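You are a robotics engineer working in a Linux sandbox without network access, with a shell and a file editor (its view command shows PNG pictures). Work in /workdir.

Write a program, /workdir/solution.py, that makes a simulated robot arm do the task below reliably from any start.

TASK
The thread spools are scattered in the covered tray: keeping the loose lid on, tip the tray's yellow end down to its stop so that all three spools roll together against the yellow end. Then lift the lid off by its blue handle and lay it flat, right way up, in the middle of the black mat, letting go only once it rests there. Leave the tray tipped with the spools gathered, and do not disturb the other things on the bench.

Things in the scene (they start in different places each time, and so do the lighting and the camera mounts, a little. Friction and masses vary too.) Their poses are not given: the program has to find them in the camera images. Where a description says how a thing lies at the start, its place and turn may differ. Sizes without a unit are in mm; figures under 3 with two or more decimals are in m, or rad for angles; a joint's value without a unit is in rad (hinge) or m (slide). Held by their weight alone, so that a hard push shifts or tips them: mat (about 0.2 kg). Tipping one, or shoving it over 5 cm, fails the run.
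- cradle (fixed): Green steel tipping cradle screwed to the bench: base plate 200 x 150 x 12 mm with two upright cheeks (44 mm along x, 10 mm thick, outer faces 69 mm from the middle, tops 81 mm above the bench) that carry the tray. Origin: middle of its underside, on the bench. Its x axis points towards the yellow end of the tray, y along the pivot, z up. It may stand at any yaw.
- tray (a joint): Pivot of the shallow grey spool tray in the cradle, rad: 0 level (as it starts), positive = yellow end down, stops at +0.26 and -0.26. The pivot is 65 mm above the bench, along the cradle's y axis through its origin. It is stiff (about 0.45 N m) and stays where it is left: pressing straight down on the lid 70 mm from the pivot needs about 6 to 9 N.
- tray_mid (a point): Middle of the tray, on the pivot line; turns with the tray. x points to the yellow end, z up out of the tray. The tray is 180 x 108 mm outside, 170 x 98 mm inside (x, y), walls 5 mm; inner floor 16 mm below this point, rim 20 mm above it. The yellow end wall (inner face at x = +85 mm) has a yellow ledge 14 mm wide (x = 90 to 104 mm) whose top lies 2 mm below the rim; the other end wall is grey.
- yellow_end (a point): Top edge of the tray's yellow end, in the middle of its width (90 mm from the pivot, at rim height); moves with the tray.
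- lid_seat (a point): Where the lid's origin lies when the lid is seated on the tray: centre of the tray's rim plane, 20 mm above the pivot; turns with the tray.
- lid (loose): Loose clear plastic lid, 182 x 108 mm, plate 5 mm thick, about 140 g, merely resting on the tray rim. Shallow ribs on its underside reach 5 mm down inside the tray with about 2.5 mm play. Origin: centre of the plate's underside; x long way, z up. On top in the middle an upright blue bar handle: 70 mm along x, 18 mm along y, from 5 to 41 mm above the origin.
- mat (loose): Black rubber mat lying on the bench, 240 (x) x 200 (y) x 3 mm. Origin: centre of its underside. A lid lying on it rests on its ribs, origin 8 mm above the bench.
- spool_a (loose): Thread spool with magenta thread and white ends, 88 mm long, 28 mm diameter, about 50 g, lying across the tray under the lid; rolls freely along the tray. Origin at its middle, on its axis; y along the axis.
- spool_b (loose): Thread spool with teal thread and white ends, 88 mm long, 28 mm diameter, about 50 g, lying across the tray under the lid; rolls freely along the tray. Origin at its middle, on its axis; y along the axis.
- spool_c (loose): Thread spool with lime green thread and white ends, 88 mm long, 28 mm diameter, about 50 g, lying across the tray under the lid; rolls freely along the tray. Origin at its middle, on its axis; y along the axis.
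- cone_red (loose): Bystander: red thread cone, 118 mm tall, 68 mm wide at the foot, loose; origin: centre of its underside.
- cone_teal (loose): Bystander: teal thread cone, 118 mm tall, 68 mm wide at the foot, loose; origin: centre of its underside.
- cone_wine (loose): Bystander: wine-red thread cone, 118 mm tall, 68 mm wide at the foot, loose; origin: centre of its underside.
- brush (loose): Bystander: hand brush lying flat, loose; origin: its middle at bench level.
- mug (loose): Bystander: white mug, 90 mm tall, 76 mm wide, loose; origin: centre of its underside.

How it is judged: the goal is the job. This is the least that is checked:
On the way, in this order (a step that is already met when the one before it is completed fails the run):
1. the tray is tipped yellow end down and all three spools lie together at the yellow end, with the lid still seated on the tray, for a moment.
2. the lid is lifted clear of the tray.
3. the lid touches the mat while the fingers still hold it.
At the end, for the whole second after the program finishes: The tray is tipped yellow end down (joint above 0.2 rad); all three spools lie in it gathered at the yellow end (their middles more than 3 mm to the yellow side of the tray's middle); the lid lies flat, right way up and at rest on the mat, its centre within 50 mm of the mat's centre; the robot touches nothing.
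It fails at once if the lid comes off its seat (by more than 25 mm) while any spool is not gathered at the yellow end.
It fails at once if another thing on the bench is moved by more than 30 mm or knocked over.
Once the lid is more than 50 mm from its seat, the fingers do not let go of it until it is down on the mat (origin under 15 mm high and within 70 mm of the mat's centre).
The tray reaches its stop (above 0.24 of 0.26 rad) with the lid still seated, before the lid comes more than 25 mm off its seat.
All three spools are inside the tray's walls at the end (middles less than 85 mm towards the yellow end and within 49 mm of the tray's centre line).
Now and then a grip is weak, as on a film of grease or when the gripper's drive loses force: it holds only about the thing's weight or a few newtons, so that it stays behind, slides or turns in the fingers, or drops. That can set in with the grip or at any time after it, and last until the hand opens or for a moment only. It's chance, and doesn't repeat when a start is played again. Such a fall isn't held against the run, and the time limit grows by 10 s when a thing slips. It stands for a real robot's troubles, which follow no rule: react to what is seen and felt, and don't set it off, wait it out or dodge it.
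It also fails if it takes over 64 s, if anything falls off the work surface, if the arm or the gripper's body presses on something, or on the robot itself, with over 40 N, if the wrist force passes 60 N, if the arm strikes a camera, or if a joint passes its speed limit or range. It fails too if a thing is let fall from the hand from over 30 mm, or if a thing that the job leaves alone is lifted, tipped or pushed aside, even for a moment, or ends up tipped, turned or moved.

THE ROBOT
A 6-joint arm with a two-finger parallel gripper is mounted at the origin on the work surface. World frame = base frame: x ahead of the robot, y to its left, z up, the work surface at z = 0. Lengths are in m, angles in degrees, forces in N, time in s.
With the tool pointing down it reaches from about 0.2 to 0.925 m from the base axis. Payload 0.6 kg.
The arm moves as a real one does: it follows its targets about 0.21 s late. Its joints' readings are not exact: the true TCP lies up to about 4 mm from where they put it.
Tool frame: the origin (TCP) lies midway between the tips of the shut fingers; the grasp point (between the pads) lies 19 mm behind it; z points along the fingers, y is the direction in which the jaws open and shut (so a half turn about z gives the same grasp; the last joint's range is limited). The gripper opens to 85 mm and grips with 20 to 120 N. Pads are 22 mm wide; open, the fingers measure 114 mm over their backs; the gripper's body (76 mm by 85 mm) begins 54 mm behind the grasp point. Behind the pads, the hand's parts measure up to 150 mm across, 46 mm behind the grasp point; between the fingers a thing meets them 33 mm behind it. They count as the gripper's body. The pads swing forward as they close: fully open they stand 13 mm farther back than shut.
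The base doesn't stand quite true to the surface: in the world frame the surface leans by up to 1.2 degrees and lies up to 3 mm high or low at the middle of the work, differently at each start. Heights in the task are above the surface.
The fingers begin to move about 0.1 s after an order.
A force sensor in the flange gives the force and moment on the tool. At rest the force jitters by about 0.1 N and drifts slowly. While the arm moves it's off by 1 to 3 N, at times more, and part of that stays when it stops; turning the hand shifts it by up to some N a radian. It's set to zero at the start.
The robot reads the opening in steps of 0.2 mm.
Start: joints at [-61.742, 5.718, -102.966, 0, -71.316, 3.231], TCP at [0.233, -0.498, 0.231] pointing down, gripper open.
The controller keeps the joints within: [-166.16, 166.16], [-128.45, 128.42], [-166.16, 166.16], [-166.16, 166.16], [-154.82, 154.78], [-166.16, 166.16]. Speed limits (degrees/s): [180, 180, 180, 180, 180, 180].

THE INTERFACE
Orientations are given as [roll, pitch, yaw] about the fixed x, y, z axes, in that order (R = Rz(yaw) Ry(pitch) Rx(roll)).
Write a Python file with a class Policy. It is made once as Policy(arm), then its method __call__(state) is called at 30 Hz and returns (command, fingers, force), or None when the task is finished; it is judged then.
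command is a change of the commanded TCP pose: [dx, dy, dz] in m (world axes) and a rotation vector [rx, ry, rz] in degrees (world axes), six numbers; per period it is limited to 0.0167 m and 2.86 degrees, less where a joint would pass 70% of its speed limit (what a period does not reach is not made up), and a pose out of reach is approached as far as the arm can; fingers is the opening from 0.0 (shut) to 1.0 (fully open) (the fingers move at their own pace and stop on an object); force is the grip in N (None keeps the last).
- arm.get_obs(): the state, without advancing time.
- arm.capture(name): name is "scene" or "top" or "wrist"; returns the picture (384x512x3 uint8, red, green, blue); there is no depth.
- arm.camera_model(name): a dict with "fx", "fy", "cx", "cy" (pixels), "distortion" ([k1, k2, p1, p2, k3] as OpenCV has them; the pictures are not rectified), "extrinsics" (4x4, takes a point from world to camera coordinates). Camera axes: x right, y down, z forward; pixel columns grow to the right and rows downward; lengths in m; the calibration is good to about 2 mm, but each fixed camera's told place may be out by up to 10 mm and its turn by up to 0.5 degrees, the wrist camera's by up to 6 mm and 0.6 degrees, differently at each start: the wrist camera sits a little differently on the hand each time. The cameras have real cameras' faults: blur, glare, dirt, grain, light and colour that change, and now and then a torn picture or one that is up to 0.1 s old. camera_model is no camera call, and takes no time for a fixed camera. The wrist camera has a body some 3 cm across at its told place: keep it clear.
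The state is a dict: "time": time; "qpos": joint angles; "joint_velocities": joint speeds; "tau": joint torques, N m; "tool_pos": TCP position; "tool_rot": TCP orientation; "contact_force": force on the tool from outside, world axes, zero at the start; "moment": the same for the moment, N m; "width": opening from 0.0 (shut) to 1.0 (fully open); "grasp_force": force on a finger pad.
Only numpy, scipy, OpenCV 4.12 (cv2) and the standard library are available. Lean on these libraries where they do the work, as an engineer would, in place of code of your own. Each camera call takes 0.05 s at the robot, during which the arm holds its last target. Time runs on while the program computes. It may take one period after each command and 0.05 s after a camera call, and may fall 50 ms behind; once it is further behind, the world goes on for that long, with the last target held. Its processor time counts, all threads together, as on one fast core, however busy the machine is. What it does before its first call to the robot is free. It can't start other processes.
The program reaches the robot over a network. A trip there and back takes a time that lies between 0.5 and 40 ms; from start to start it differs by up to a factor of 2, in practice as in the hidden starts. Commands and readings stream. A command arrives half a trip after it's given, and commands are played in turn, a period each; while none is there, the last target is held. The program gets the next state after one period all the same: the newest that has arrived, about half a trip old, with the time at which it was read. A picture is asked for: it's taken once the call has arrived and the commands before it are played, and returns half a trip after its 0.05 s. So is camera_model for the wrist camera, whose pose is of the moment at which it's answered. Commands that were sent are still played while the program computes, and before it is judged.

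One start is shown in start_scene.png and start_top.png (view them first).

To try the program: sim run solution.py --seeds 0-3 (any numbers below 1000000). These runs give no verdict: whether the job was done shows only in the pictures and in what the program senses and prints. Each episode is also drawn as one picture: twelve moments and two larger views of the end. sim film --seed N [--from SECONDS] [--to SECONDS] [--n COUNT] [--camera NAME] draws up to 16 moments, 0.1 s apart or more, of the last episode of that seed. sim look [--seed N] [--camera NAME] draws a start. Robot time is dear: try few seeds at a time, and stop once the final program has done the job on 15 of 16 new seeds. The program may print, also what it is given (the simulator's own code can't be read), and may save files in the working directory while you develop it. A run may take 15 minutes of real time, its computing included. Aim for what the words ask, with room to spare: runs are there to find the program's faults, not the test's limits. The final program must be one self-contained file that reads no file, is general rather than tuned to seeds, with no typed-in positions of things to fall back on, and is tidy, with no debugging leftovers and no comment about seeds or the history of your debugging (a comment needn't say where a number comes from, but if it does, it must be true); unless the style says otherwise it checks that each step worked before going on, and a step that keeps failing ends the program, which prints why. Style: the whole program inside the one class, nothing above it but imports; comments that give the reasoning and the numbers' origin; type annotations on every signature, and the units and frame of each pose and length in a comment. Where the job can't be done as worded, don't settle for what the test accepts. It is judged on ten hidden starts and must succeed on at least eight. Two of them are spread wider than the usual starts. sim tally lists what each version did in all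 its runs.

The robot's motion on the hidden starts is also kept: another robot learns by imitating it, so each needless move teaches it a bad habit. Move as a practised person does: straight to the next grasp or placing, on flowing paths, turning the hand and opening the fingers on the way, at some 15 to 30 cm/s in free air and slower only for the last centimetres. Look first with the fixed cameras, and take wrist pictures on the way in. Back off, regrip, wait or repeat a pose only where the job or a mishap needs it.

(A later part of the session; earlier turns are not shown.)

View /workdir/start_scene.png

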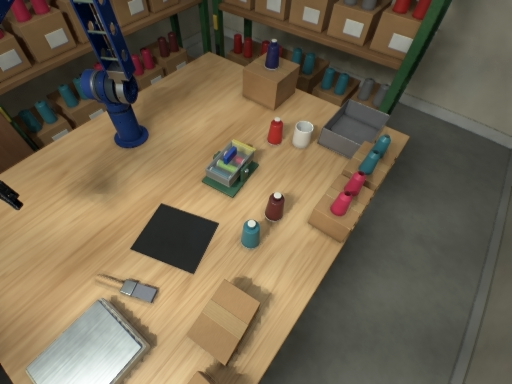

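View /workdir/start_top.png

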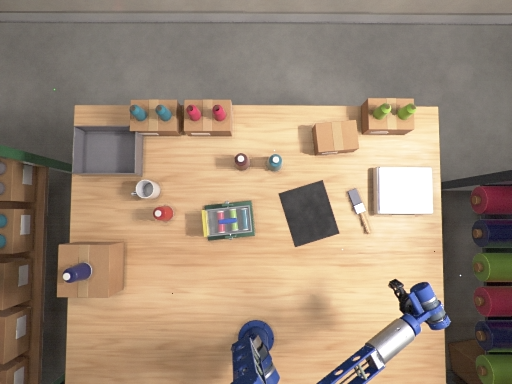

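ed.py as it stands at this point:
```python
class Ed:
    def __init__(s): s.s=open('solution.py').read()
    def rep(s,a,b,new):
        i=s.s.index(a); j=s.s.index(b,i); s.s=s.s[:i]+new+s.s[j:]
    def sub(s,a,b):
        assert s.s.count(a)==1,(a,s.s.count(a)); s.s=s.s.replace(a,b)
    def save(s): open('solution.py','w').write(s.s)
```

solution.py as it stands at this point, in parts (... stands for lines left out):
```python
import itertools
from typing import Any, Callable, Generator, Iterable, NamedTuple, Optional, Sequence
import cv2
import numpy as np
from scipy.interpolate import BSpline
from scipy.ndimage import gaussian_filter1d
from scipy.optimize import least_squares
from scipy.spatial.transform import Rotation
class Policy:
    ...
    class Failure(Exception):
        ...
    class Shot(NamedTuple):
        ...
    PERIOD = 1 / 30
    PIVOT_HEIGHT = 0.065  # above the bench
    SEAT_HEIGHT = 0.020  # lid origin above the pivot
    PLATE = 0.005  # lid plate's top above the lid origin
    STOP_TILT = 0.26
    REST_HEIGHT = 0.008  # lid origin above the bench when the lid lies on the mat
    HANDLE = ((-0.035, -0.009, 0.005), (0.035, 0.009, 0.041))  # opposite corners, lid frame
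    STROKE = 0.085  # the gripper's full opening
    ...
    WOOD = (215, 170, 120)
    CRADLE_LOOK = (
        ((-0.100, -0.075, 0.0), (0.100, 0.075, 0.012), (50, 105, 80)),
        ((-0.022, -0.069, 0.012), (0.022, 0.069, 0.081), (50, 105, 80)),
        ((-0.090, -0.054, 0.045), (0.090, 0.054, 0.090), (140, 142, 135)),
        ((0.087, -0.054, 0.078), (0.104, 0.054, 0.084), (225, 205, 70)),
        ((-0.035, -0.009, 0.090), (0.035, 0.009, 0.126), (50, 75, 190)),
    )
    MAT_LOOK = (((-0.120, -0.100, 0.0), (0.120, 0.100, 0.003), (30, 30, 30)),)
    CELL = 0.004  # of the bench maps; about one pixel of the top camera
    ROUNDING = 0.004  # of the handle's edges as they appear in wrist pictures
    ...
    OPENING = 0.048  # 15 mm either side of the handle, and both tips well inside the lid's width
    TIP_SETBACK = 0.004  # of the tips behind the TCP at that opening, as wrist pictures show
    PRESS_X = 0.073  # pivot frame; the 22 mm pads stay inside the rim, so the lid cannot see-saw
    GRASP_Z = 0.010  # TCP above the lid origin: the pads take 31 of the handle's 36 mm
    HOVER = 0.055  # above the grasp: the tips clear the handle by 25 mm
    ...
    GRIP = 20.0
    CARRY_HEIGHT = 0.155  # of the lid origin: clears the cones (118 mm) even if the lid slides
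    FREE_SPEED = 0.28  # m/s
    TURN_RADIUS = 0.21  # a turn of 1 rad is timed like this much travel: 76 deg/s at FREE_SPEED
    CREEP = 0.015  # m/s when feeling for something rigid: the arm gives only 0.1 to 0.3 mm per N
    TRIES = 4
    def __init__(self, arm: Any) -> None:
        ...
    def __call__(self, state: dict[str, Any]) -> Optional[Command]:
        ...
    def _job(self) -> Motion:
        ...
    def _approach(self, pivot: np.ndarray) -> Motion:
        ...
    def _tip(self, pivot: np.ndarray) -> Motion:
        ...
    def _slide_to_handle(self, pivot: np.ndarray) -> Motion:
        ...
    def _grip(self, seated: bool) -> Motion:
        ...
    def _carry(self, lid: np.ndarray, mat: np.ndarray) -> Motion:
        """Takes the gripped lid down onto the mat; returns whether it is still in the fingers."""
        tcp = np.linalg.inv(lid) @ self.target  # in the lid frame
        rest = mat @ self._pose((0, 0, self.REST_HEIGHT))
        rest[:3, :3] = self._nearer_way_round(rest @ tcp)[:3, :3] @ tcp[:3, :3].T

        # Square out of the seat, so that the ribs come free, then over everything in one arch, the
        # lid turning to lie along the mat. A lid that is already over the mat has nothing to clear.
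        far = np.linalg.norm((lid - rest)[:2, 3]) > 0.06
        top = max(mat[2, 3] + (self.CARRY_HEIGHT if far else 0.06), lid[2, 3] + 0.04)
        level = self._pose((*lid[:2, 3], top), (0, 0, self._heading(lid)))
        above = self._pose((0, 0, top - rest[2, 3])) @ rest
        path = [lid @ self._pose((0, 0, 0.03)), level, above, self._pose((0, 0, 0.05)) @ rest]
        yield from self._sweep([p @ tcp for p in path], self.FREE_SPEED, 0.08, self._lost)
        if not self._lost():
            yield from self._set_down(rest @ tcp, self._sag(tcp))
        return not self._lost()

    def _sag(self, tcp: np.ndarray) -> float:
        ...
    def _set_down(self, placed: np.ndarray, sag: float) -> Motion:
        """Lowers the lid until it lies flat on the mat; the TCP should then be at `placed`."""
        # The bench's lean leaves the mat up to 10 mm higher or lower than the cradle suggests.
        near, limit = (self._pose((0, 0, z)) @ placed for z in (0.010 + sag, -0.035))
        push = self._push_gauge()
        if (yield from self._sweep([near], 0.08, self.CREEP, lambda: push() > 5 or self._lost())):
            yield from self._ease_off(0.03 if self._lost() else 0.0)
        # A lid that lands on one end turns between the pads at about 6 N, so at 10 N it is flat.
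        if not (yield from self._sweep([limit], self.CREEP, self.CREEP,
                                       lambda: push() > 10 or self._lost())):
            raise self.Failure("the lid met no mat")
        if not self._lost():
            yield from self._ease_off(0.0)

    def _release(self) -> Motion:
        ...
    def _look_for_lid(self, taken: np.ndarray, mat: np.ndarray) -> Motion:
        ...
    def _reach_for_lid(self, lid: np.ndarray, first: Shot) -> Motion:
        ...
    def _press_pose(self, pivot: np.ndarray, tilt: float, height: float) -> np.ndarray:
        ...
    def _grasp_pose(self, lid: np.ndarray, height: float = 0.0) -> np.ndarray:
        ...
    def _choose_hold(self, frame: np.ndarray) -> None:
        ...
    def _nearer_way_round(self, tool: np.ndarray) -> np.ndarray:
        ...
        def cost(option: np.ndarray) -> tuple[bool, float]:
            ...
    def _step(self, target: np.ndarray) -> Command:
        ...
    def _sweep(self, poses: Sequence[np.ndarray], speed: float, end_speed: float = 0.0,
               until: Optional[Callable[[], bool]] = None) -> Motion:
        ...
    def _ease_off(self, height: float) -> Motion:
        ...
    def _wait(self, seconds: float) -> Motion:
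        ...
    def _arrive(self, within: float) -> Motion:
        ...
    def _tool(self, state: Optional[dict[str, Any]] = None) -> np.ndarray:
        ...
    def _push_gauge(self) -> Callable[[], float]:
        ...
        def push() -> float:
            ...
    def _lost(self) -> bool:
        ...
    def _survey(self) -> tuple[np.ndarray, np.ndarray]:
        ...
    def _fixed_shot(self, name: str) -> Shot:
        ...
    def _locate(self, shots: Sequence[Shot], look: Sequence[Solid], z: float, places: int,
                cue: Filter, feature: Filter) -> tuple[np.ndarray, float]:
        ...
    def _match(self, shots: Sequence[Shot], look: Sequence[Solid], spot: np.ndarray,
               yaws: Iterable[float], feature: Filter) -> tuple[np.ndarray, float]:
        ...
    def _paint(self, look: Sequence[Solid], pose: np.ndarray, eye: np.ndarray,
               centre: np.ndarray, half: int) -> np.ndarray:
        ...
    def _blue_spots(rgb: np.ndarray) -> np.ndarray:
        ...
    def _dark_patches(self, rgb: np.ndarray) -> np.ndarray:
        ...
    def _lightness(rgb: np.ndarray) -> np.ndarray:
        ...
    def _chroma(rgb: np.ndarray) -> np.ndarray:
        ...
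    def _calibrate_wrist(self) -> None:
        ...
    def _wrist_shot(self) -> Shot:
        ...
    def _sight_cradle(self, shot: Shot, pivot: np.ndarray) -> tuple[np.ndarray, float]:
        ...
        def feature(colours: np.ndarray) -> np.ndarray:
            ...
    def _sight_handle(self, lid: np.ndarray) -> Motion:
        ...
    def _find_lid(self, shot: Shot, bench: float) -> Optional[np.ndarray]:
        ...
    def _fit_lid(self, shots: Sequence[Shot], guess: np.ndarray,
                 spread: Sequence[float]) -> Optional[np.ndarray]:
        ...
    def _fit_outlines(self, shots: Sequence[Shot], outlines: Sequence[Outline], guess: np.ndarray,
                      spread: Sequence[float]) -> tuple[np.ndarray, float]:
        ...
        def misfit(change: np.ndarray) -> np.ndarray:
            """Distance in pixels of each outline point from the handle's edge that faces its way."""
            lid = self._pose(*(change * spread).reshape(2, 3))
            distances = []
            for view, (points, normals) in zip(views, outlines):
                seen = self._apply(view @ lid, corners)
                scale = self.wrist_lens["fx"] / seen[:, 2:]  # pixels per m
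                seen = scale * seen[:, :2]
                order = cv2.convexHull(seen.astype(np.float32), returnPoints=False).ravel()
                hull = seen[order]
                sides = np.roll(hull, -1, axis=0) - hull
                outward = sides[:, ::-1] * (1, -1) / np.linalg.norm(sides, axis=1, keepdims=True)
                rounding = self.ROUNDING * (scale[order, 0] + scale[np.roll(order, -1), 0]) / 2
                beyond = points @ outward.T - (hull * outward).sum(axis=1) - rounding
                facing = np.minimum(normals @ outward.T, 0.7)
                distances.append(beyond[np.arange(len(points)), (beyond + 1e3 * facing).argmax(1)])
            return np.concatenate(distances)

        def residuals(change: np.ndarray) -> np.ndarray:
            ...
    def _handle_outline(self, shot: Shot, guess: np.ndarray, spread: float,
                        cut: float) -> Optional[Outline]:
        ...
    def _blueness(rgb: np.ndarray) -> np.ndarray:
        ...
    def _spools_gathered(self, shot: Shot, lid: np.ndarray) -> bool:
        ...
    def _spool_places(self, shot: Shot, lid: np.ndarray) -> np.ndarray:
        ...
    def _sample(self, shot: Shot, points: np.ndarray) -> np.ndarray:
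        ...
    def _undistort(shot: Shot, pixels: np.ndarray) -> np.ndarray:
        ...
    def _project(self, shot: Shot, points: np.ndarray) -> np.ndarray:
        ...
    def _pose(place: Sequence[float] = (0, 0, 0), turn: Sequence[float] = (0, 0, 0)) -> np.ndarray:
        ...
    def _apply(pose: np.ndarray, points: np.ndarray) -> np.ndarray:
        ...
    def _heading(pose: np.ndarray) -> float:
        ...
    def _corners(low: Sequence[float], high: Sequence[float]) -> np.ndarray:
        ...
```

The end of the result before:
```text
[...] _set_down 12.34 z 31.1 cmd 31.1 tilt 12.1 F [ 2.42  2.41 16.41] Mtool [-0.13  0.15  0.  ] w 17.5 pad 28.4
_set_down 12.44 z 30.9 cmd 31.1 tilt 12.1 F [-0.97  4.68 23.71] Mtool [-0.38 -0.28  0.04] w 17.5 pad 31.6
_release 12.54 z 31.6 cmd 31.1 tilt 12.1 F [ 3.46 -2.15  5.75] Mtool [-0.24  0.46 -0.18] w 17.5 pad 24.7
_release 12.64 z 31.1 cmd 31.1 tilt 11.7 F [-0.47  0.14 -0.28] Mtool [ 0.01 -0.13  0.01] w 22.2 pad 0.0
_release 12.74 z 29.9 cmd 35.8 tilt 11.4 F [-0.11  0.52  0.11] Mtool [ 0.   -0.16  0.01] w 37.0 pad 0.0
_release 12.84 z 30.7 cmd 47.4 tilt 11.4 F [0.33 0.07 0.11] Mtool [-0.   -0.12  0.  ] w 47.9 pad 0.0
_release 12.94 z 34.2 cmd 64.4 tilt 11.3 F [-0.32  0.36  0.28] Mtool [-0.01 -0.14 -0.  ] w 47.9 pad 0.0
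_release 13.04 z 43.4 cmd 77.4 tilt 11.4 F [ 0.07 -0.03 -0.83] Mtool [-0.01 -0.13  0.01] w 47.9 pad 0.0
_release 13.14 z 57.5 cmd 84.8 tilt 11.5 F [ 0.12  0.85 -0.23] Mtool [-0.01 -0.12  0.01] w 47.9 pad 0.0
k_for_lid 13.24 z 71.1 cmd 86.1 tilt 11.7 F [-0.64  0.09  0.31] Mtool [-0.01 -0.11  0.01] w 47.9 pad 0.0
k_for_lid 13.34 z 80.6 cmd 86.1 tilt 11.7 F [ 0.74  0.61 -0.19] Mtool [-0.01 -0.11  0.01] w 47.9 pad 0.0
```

```bash
cd /workdir; python3 - <<'E'
from ed import Ed
e=Ed(); rep,sub=e.rep,e.sub
sub("self._sweep([near], 0.08, self.CREEP","self._sweep([near], 0.06, self.CREEP")
sub("self.FREE_SPEED, 0.08, self._lost)","self.FREE_SPEED, 0.06, self._lost)")
sub("Distance in pixels of each outline point from the handle's edge that faces its way.","Pixels from each outline point to the handle's edge that faces its way.")
sub("at about 6 N, so at 10 N","at 5 to 8 N, so at 10 N")
e.save()
E
sim run solution.py --seeds 100-107 | grep -v printed
```

```text
seed 100: ran (16.97 s, 0.25 s of it while the program computed)
  peaks (forces smoothed over 0.04 s; joint_speed as a share of its limit): {'wrist_N': 17.81, 'joint_speed': 0.34}
    The lid has slipped; taking it again.
    Done: the tray is tipped and the lid lies on the mat.
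seed 101: ran (13.89 s, 0.3 s of it while the program computed)
  peaks (forces smoothed over 0.04 s; joint_speed as a share of its limit): {'wrist_N': 21.21, 'joint_speed': 0.22}
    Done: the tray is tipped and the lid lies on the mat.
seed 102: ran (14.11 s, 0.56 s of it while the program computed)
  peaks (forces smoothed over 0.04 s; joint_speed as a share of its limit): {'wrist_N': 21.51, 'joint_speed': 0.4}
    Done: the tray is tipped and the lid lies on the mat.
seed 103: ran (13.97 s, 0.33 s of it while the program computed)
  peaks (forces smoothed over 0.04 s; joint_speed as a share of its limit): {'wrist_N': 18.42, 'joint_speed': 0.32}
    Done: the tray is tipped and the lid lies on the mat.
seed 104: ran (13.7 s, 0.31 s of it while the program computed)
  peaks (forces smoothed over 0.04 s; joint_speed as a share of its limit): {'wrist_N': 15.63, 'joint_speed': 0.27}
    Done: the tray is tipped and the lid lies on the mat.
seed 105: ran (14.35 s, 0.57 s of it while the program computed)
  peaks (forces smoothed over 0.04 s; joint_speed as a share of its limit): {'wrist_N': 19.26, 'joint_speed': 0.21}
    Done: the tray is tipped and the lid lies on the mat.
seed 106: ran (13.73 s, 0.3 s of it while the program computed)
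  peaks (forces smoothed over 0.04 s; joint_speed as a share of its limit): {'wrist_N': 20.44, 'joint_speed': 0.21}
    Done: the tray is tipped and the lid lies on the mat.
seed 107: ran (14.08 s, 0.53 s of it while the program computed)
  peaks (forces smoothed over 0.04 s; joint_speed as a share of its limit): {'wrist_N': 15.73, 'joint_speed': 0.39}
    Done: the tray is tipped and the lid lies on the mat.
seed 100 drawn, picture: /workdir/pics/film_59_100.png
seed 101 drawn, picture: /workdir/pics/film_59_101.png
seed 102 drawn, picture: /workdir/pics/film_59_102.png
seed 103 drawn, picture: /workdir/pics/film_59_103.png
seed 104 drawn, picture: /workdir/pics/film_59_104.png
seed 105 drawn, picture: /workdir/pics/film_59_105.png
seed 106 drawn, picture: /workdir/pics/film_59_106.png
seed 107 drawn, picture: /workdir/pics/film_59_107.png
8 run
```

```bash
cd /workdir; cat > ends.py <<'E'
import sys,cv2,numpy as np
ims=[]
for f in sys.argv[1:]:
    a=cv2.imread(f); w=cv2.resize(a[675:,:600],(400,300),interpolation=cv2.INTER_AREA); t=cv2.resize(a[810:1010,750:1050],(450,300),interpolation=cv2.INTER_CUBIC)
    o=np.hstack([w,t]); cv2.putText(o,f.split('_')[-1][:-4],(410,290),0,.7,(0,0,255),2); ims.append(o)
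cv2.imwrite('m.png',np.vstack([np.hstack(ims[i:i+2]) for i in range(0,len(ims),2)]))
E
python3 ends.py pics/film_59_10?.png; sim film --seed 100 --from 7 --to 12.5 --n 16 --camera wrist
```

View /workdir/m.png

View /workdir/pics/part_3_100.png

```text
picture: /workdir/pics/part_3_100.png
```

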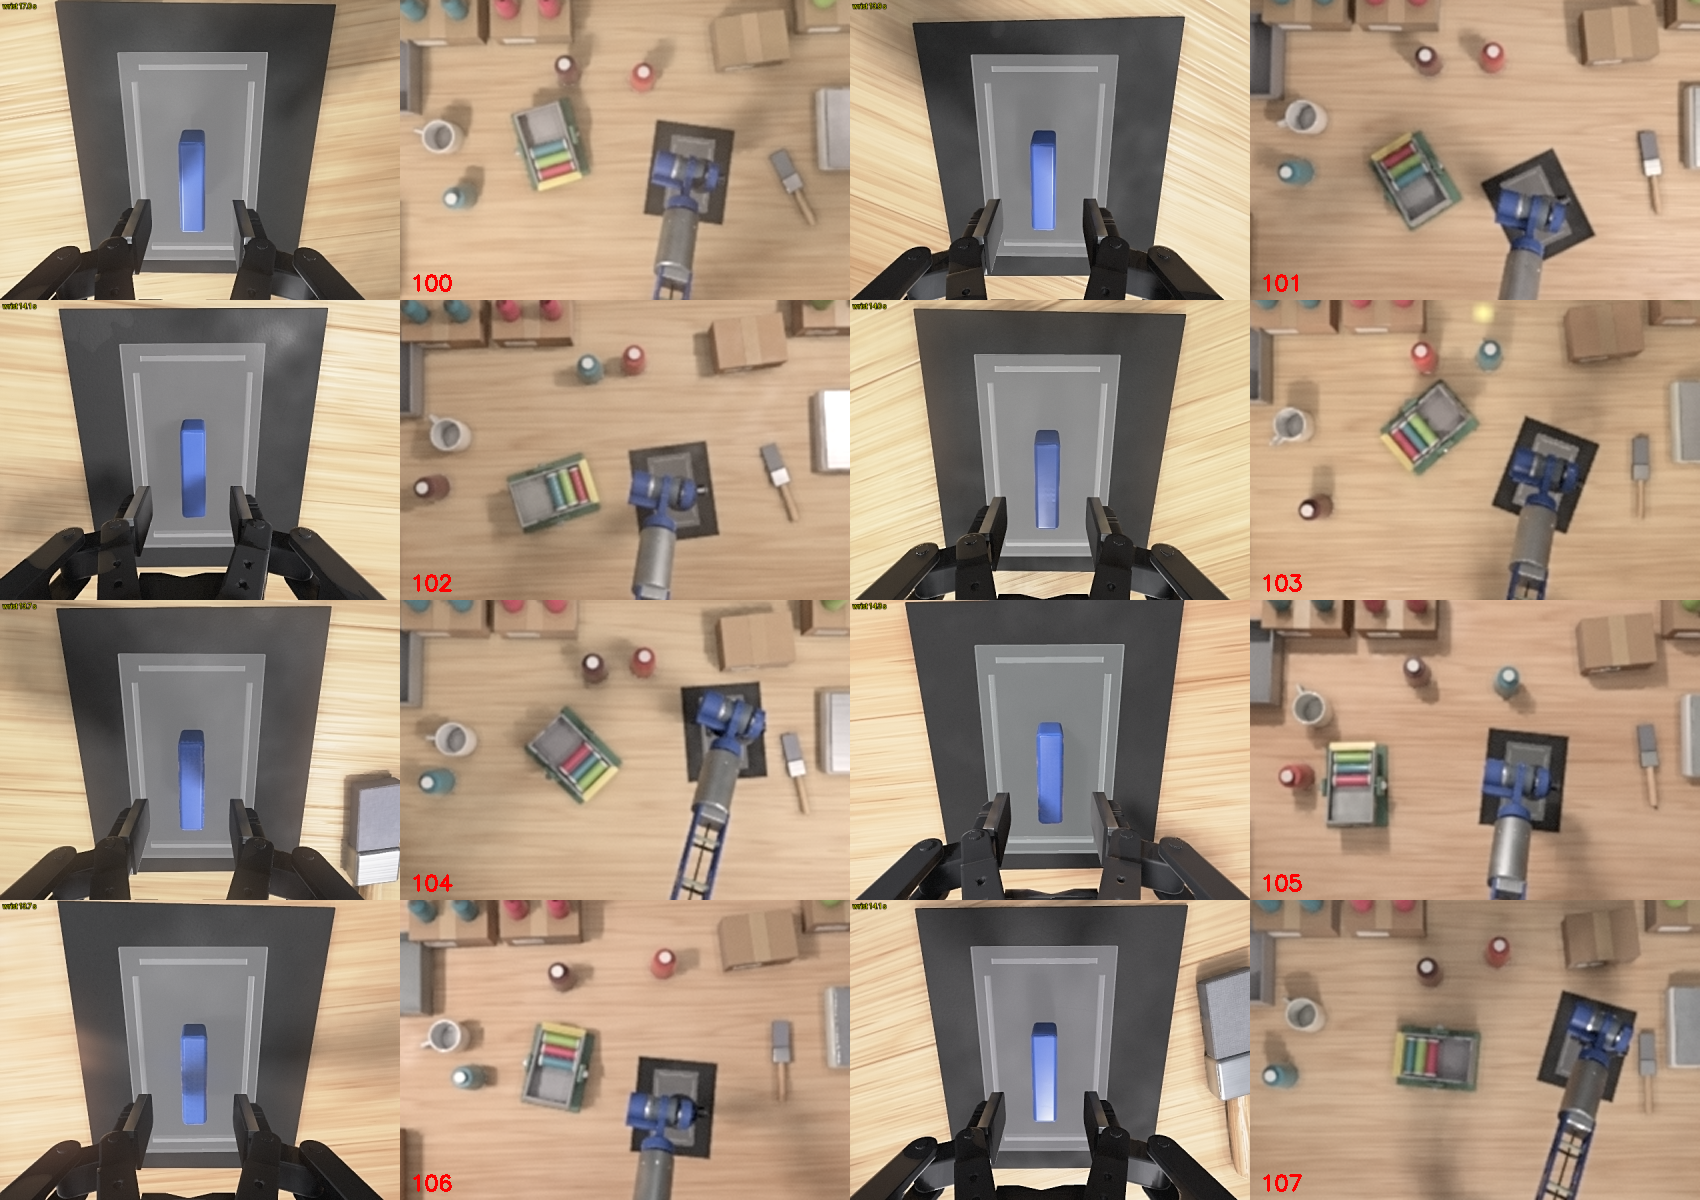

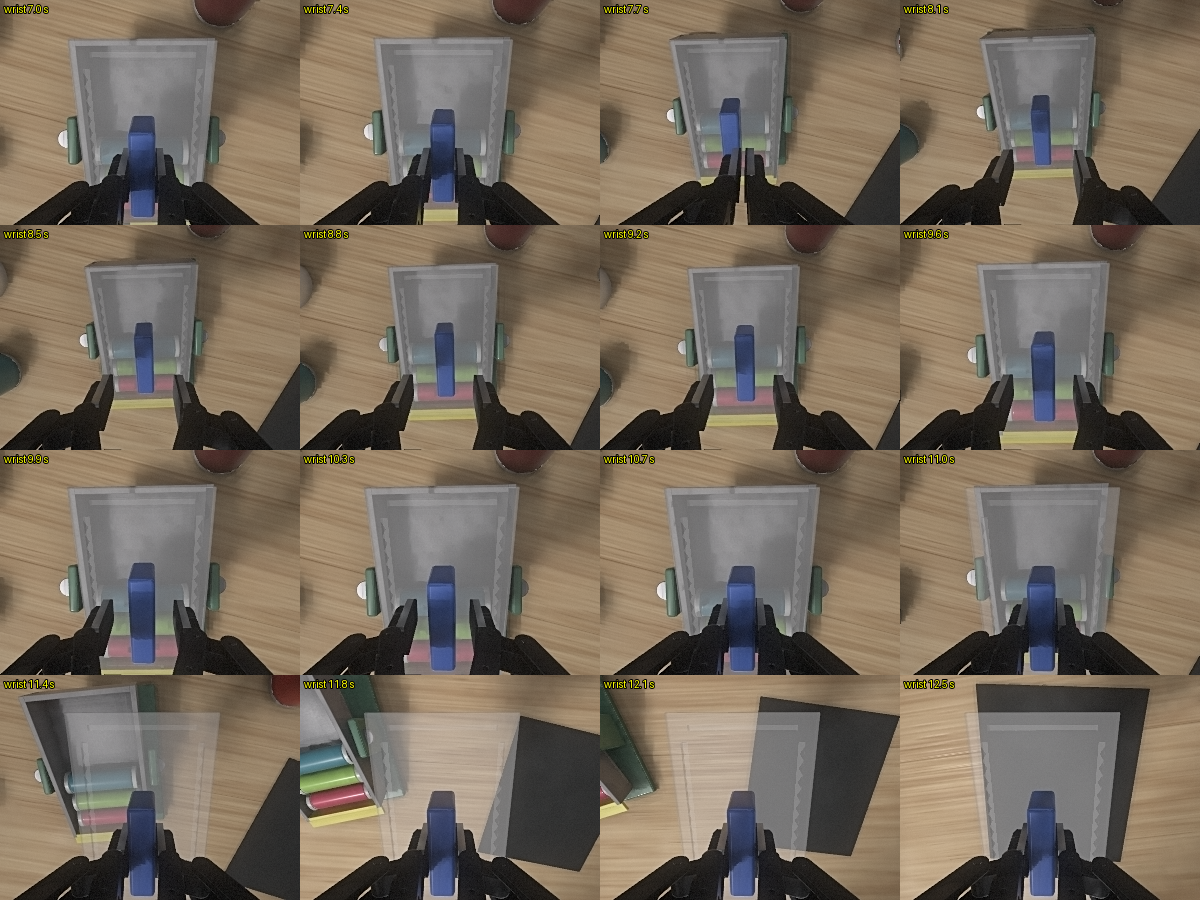

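```bash
cd /workdir; sim run solution.py --seeds 108-115 | grep -v -e printed > out.txt; grep -v drawn out.txt; python3 ends.py $(grep drawn out.txt | awk '{print $NF}'); sim tally; awk 'length>100' solution.py; grep -n -i -e seed -e dbg -e "self.found" solution.py
```

View /workdir/m.png

```text
seed 108: ran (13.98 s, 0.3 s of it while the program computed)
  peaks (forces smoothed over 0.04 s; joint_speed as a share of its limit): {'wrist_N': 20.34, 'joint_speed': 0.33}
    Done: the tray is tipped and the lid lies on the mat.
seed 109: ran (14.35 s, 0.42 s of it while the program computed)
  peaks (forces smoothed over 0.04 s; joint_speed as a share of its limit): {'wrist_N': 23.19, 'joint_speed': 0.35}
    Done: the tray is tipped and the lid lies on the mat.
seed 110: ran (14.31 s, 0.5 s of it while the program computed)
  peaks (forces smoothed over 0.04 s; joint_speed as a share of its limit): {'wrist_N': 17.99, 'joint_speed': 0.21}
    Done: the tray is tipped and the lid lies on the mat.
seed 111: ran (14.54 s, 0.53 s of it while the program computed)
  peaks (forces smoothed over 0.04 s; joint_speed as a share of its limit): {'wrist_N': 16.38, 'joint_speed': 0.4}
    Done: the tray is tipped and the lid lies on the mat.
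seed 112: ran (13.95 s, 0.49 s of it while the program computed)
  peaks (forces smoothed over 0.04 s; joint_speed as a share of its limit): {'wrist_N': 22.76, 'joint_speed': 0.33}
    Done: the tray is tipped and the lid lies on the mat.
seed 113: ran (14.32 s, 0.52 s of it while the program computed)
  peaks (forces smoothed over 0.04 s; joint_speed as a share of its limit): {'wrist_N': 18.04, 'joint_speed': 0.18}
    Done: the tray is tipped and the lid lies on the mat.
seed 114: ran (13.79 s, 0.42 s of it while the program computed)
  peaks (forces smoothed over 0.04 s; joint_speed as a share of its limit): {'wrist_N': 17.24, 'joint_speed': 0.44}
    Done: the tray is tipped and the lid lies on the mat.
seed 115: ran (13.16 s, 0.42 s of it while the program computed)
  peaks (forces smoothed over 0.04 s; joint_speed as a share of its limit): {'wrist_N': 19.34, 'joint_speed': 0.42}
    Done: the tray is tipped and the lid lies on the mat.
8 run
version 1, probe.py: 2 runs, on seeds 0-1; peak wrist force 0 N, highest fall 0 mm, largest shift of a thing to be left alone 0 mm
version 2, probe.py: 24 runs, on seeds 0-23; peak wrist force 0 N, highest fall 0 mm, largest shift of a thing to be left alone 0 mm
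version 3, probe2.py: 2 runs, on seeds 0,6; peak wrist force 40 N, highest fall 0 mm, largest shift of a thing to be left alone 0 mm
version 4, dev.py: 4 runs, on seeds 0-3; peak wrist force 20 N, highest fall 1 mm, largest shift of a thing to be left alone 0 mm
version 5, devdrop.py: 4 runs, on seeds 4-7; peak wrist force 20 N, highest fall 114 mm, largest shift of a thing to be left alone 4 mm
version 6, devtilt.py: 2 runs, on seeds 8-9; peak wrist force 17 N, highest fall 6 mm, largest shift of a thing to be left alone 0 mm
version 7, devtilt.py: 1 runs, on seeds 10; peak wrist force 25 N, highest fall 0 mm, largest shift of a thing to be left alone 0 mm
version 8, dev.py: 7 runs, on seeds 11-17; peak wrist force 20 N, highest fall 0 mm, largest shift of a thing to be left alone 0 mm
version 9, devdrop.py: 3 runs, on seeds 18-20; peak wrist force 61 N, highest fall 34 mm, largest shift of a thing to be left alone 0 mm
version 10, devdrop.py: 1 runs, on seeds 20; peak wrist force 55 N, highest fall 11 mm, largest shift of a thing to be left alone 0 mm
version 11, devtilt.py: 1 runs, on seeds 21; peak wrist force 23 N, highest fall 0 mm, largest shift of a thing to be left alone 0 mm
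version 12, solution.py as it stands: 16 runs, on seeds 100-115; peak wrist force 23 N, highest fall 0 mm, largest shift of a thing to be left alone 0 mm
```

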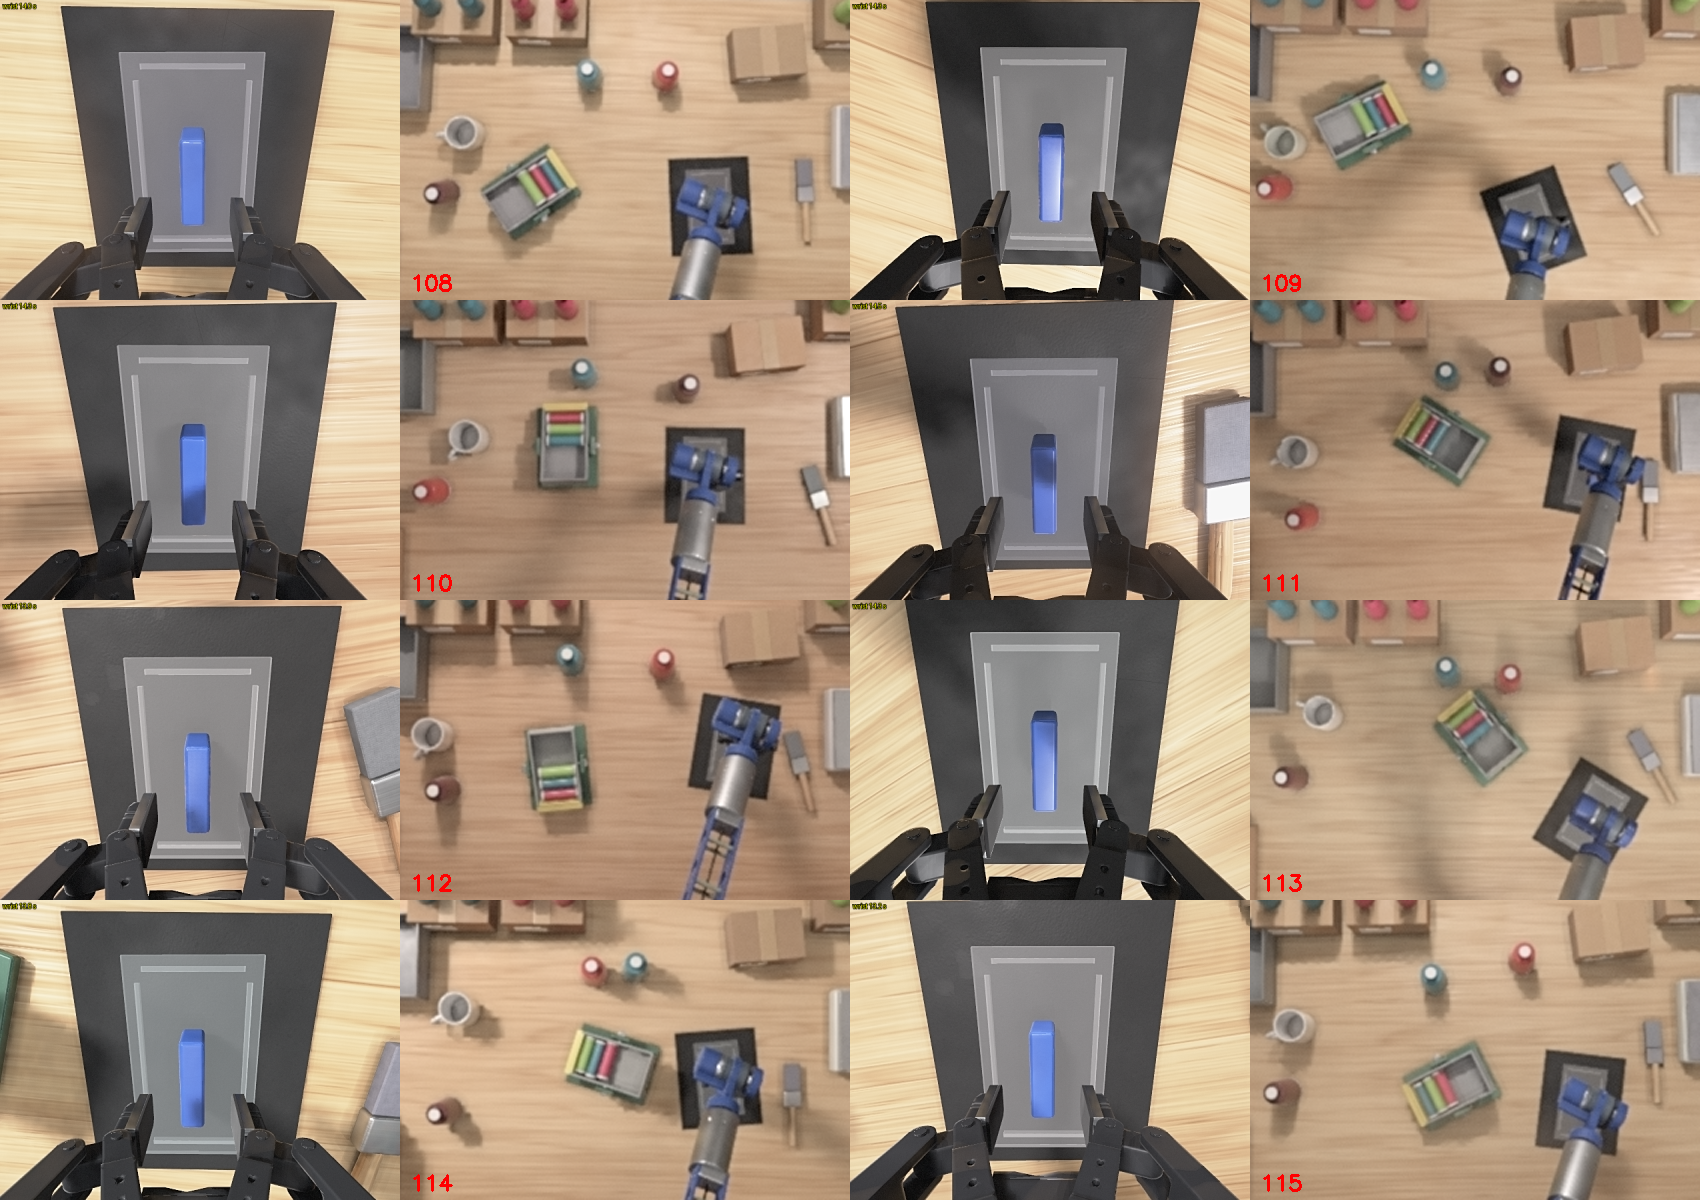

